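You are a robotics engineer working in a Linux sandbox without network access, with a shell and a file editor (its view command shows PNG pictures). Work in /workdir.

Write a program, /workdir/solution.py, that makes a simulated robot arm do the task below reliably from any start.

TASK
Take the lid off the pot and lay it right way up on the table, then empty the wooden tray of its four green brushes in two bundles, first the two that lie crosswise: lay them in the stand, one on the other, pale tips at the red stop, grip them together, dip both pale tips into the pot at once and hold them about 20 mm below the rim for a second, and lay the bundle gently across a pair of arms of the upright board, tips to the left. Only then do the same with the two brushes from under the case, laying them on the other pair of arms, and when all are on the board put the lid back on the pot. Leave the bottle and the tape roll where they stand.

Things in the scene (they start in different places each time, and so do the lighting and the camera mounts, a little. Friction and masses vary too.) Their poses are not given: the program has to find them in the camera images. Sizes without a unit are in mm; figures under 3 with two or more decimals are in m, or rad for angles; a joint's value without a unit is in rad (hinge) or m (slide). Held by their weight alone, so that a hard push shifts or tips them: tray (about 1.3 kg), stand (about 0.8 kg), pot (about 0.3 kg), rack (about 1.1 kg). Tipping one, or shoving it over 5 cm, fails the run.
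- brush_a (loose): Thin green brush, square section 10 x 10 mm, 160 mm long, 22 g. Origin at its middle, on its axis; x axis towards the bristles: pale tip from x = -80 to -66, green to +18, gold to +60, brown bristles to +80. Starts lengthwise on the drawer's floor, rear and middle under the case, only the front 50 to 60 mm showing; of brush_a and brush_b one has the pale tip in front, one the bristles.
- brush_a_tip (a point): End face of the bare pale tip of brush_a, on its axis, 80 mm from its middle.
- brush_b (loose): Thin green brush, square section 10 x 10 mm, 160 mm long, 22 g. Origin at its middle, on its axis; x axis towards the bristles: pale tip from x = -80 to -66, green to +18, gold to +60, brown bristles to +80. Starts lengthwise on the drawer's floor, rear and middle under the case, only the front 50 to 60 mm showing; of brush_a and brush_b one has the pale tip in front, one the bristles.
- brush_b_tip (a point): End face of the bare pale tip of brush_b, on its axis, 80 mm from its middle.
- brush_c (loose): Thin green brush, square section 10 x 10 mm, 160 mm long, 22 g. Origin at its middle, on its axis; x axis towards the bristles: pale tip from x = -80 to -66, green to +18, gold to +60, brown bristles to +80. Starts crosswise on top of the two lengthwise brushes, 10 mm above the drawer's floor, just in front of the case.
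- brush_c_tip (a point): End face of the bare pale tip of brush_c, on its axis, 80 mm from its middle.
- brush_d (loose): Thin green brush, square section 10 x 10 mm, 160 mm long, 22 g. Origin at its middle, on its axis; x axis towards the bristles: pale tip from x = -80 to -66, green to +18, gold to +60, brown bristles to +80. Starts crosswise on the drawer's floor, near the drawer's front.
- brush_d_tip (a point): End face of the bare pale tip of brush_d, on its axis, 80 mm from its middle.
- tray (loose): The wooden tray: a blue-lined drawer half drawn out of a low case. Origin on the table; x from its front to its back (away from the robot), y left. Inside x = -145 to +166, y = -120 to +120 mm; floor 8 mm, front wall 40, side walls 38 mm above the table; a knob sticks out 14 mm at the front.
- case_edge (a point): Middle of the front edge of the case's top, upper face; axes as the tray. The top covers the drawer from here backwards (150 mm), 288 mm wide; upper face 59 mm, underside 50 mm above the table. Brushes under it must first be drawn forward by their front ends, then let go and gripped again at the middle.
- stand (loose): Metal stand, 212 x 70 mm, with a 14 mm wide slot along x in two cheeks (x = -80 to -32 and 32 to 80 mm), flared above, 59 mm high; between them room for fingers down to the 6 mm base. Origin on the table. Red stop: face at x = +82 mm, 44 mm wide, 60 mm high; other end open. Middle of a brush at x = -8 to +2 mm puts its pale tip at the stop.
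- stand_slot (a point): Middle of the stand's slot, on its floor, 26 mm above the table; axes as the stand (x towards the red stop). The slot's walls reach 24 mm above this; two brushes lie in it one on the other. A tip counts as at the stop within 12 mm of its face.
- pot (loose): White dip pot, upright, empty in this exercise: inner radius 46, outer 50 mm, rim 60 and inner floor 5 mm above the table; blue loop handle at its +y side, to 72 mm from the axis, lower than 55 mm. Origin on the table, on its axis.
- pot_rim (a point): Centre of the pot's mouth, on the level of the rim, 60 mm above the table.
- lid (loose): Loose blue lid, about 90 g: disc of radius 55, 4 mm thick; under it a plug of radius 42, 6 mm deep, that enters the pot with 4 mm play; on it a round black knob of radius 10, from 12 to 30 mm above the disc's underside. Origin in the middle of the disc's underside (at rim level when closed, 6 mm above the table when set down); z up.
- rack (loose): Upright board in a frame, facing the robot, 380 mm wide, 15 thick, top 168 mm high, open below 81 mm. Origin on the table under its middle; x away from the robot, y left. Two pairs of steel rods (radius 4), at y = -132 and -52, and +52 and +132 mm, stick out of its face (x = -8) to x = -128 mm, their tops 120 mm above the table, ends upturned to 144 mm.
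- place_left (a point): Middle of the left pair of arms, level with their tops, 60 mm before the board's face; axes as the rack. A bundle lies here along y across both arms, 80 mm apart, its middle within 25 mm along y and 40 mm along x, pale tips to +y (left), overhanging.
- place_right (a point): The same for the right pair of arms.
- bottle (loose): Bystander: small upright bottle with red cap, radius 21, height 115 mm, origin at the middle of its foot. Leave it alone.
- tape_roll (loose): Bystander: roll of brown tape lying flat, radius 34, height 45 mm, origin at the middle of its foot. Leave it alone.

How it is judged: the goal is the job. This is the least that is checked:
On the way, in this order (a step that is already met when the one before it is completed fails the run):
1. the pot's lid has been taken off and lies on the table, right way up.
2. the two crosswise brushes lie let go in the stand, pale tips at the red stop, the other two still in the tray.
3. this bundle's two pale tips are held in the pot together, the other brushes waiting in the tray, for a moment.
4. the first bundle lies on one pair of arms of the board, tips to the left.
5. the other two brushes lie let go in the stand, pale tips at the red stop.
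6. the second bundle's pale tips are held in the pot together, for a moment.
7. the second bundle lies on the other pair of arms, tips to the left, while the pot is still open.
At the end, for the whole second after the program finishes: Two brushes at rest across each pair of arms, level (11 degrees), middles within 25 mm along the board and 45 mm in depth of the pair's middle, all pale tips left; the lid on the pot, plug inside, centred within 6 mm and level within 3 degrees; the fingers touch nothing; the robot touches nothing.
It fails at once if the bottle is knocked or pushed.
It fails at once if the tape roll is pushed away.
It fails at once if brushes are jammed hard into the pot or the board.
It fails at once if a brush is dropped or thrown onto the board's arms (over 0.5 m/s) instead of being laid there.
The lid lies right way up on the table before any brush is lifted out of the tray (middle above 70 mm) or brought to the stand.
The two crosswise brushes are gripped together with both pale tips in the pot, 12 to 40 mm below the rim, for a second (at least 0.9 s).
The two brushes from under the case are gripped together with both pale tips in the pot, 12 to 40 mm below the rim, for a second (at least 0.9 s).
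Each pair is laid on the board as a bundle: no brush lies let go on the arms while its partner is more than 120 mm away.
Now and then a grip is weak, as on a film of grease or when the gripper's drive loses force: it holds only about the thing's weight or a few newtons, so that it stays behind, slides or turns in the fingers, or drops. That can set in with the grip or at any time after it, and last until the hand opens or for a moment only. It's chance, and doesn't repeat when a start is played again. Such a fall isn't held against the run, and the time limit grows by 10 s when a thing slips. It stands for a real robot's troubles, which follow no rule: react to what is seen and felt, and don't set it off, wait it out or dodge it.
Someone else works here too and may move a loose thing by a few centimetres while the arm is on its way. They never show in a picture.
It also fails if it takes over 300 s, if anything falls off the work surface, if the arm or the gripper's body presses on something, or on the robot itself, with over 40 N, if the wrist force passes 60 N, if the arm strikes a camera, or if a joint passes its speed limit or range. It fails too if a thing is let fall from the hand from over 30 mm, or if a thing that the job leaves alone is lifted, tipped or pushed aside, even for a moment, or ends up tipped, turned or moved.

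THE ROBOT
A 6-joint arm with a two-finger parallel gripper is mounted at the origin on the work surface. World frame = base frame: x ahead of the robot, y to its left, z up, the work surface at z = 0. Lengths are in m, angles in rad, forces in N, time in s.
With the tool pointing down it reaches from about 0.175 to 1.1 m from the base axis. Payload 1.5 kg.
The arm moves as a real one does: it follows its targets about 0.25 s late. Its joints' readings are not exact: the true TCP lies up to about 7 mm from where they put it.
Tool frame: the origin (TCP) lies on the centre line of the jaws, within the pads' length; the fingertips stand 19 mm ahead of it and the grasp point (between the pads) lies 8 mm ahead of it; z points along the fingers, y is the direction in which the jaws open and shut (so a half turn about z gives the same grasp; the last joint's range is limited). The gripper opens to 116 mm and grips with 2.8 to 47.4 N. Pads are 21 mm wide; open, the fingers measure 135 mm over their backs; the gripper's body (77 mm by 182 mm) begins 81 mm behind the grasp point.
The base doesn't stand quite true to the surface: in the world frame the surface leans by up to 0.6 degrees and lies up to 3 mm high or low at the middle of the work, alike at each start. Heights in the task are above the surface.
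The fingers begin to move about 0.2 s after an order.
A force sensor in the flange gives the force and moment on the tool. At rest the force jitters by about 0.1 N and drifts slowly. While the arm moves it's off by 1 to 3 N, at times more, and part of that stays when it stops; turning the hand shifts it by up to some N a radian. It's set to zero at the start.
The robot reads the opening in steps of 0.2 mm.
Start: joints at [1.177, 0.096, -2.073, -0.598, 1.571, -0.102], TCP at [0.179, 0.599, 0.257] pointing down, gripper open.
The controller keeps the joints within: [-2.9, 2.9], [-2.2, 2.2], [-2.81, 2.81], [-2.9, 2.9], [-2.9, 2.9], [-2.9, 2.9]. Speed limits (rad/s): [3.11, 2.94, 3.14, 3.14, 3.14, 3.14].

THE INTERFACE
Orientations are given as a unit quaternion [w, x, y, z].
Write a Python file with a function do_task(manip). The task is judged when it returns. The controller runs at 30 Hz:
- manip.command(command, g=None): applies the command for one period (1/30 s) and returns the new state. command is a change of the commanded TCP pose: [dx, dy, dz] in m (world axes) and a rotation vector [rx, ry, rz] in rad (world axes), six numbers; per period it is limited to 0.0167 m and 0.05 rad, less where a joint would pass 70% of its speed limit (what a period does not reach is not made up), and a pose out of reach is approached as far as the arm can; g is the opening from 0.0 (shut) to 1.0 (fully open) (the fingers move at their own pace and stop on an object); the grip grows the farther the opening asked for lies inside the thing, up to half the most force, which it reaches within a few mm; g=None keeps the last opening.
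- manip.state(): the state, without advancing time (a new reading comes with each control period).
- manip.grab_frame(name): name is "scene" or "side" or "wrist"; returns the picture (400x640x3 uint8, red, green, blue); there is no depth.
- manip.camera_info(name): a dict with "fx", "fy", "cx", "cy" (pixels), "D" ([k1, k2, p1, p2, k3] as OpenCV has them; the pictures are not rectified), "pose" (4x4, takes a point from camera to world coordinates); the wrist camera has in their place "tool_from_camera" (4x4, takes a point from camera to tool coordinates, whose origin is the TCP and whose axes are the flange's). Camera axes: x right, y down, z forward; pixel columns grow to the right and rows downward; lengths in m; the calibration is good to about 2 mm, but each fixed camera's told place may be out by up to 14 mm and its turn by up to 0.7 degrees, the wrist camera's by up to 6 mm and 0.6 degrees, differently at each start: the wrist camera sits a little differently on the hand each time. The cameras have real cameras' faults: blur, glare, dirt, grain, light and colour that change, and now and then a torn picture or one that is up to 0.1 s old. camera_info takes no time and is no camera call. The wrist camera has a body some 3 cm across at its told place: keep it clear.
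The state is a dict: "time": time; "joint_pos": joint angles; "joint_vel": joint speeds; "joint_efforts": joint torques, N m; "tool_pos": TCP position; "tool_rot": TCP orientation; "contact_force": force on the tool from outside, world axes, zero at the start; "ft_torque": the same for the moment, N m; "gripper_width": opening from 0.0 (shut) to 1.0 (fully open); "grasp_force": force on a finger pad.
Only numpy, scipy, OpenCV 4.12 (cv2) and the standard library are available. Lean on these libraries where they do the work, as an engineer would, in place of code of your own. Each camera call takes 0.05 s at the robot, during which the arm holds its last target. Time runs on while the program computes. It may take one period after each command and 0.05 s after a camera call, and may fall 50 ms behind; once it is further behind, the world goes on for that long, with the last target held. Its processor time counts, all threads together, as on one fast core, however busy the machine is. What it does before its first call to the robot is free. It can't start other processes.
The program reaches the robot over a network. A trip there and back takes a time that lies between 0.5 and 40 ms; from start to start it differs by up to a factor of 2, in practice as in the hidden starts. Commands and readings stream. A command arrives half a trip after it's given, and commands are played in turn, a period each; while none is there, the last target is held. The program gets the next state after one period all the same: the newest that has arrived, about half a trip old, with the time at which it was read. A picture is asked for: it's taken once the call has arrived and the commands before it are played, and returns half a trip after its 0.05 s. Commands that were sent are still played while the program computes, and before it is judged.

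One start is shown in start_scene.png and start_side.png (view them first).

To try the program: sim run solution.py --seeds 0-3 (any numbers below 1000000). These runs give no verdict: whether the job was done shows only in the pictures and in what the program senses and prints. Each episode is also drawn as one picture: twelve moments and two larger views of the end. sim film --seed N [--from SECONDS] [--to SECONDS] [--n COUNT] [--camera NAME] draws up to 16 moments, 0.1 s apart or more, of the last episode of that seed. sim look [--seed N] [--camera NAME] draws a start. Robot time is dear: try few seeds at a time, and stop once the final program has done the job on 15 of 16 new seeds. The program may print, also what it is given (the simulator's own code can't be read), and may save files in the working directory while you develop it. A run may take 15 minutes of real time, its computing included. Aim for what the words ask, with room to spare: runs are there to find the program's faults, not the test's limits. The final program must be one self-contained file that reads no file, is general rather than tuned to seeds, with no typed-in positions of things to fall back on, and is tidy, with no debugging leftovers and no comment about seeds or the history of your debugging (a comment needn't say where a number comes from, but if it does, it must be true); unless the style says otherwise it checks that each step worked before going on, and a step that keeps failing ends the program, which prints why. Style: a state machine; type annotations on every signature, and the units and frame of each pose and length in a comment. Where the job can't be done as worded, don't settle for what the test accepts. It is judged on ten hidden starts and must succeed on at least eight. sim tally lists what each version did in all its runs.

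```bash
cd /workdir && ls -la && sim --help; nproc; python3 --version
```

View /workdir/start_scene.png

View /workdir/start_side.png

```text
total 652
drwxr-xr-x  3 agent agent   4096 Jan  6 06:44 .
drwxr-xr-x 23 root  root    4096 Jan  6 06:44 ..
drwxr-xr-x  2 agent agent   4096 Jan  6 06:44 pics
-rw-r--r--  1 agent agent 368253 Jan  1  1970 start_scene.png
-rw-r--r--  1 agent agent 285913 Jan  1  1970 start_side.png
usage: sim [-h] {run,look,film,tally} ...

positional arguments:
  {run,look,film,tally}

options:
  -h, --help            show this help message and exit
4
Python 3.13.15
```

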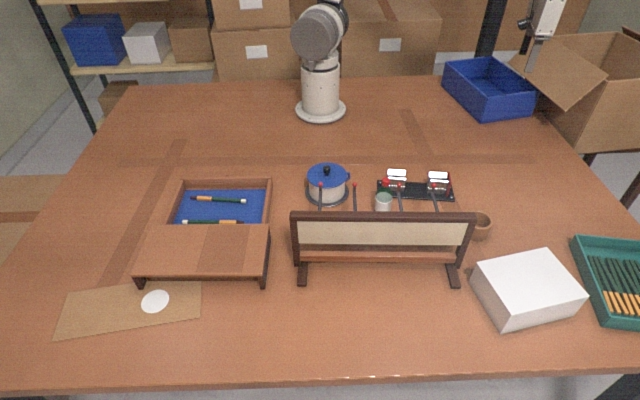

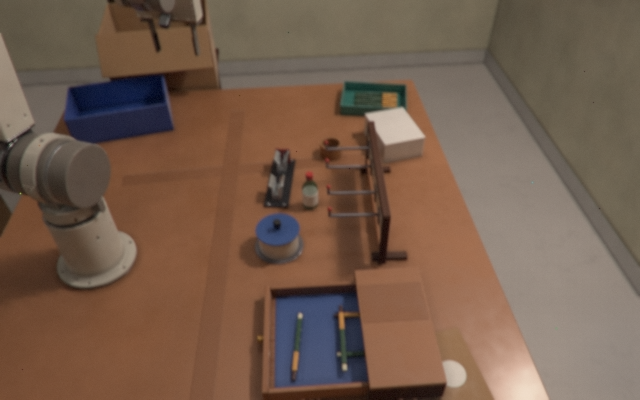

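```bash
cd /workdir && sim run --help; sim look --help; sim film --help; sim tally; ls -la pics; python3 -c "import numpy, scipy, cv2; print(numpy.__version__, scipy.__version__, cv2.__version__)"; pip list 2>/dev/null
```

```bash
cd /workdir && time sim look --seed 1; ls -la . pics
```

```text
usage: sim run [-h] [--seeds SEEDS] [--film] program

positional arguments:
  program

options:
  -h, --help     show this help message and exit
  --seeds SEEDS
  --film
usage: sim look [-h] [--seed SEED] [--camera CAMERA]

options:
  -h, --help       show this help message and exit
  --seed SEED
  --camera CAMERA
usage: sim film [-h] [--seed SEED] [--from START] [--to STOP] [--n N]
                [--camera CAMERA]

options:
  -h, --help       show this help message and exit
  --seed SEED
  --from START
  --to STOP
  --n N
  --camera CAMERA
no runs yet
total 8
drwxr-xr-x 2 agent agent 4096 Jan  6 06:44 .
drwxr-xr-x 3 agent agent 4096 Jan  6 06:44 ..
2.3.5 1.16.1 4.12.0
```

```text
picture: /workdir/pics/look_1.png
.:
total 652
drwxr-xr-x  3 agent agent   4096 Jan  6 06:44 .
drwxr-xr-x 23 root  root    4096 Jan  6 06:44 ..
drwxr-xr-x  2 agent agent   4096 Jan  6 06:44 pics
-rw-r--r--  1 agent agent 368253 Jan  1  1970 start_scene.png
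-rw-r--r--  1 agent agent 285913 Jan  1  1970 start_side.png

pics:
total 284
drwxr-xr-x 2 agent agent   4096 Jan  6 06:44 .
drwxr-xr-x 3 agent agent   4096 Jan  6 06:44 ..
-rw-r--r-- 1 agent agent 280825 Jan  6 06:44 look_1.png

real	0m4.071s
user	0m0.034s
sys	0m0.009s
```

```bash
cd /workdir && for s in 1 2 3 4 5 6; do for c in scene side; do sim look --seed $s --camera $c >/dev/null; ls pics >/dev/null; f=$(ls -t pics/*.png | head -1); cp $f pics/l_${s}_$c.png; done; done; ls pics; python3 -c "
import cv2,numpy as np
for c in ['scene','side']:
    ims=[cv2.imread(f'pics/l_{s}_{c}.png') for s in range(1,7)]
    print(ims[0].shape)
    cv2.imwrite(f'pics/m_{c}.png',np.vstack([np.hstack(ims[i:i+2]) for i in (0,2,4)]))
"
```

```text
l_1_scene.png
l_1_side.png
l_2_scene.png
l_2_side.png
l_3_scene.png
l_3_side.png
l_4_scene.png
l_4_side.png
l_5_scene.png
l_5_side.png
l_6_scene.png
l_6_side.png
look_1.png
look_10.png
look_11.png
look_12.png
look_13.png
look_2.png
look_3.png
look_4.png
look_5.png
look_6.png
look_7.png
look_8.png
look_9.png
(400, 640, 3)
(400, 640, 3)
```

View /workdir/pics/m_scene.png

View /workdir/pics/m_side.png

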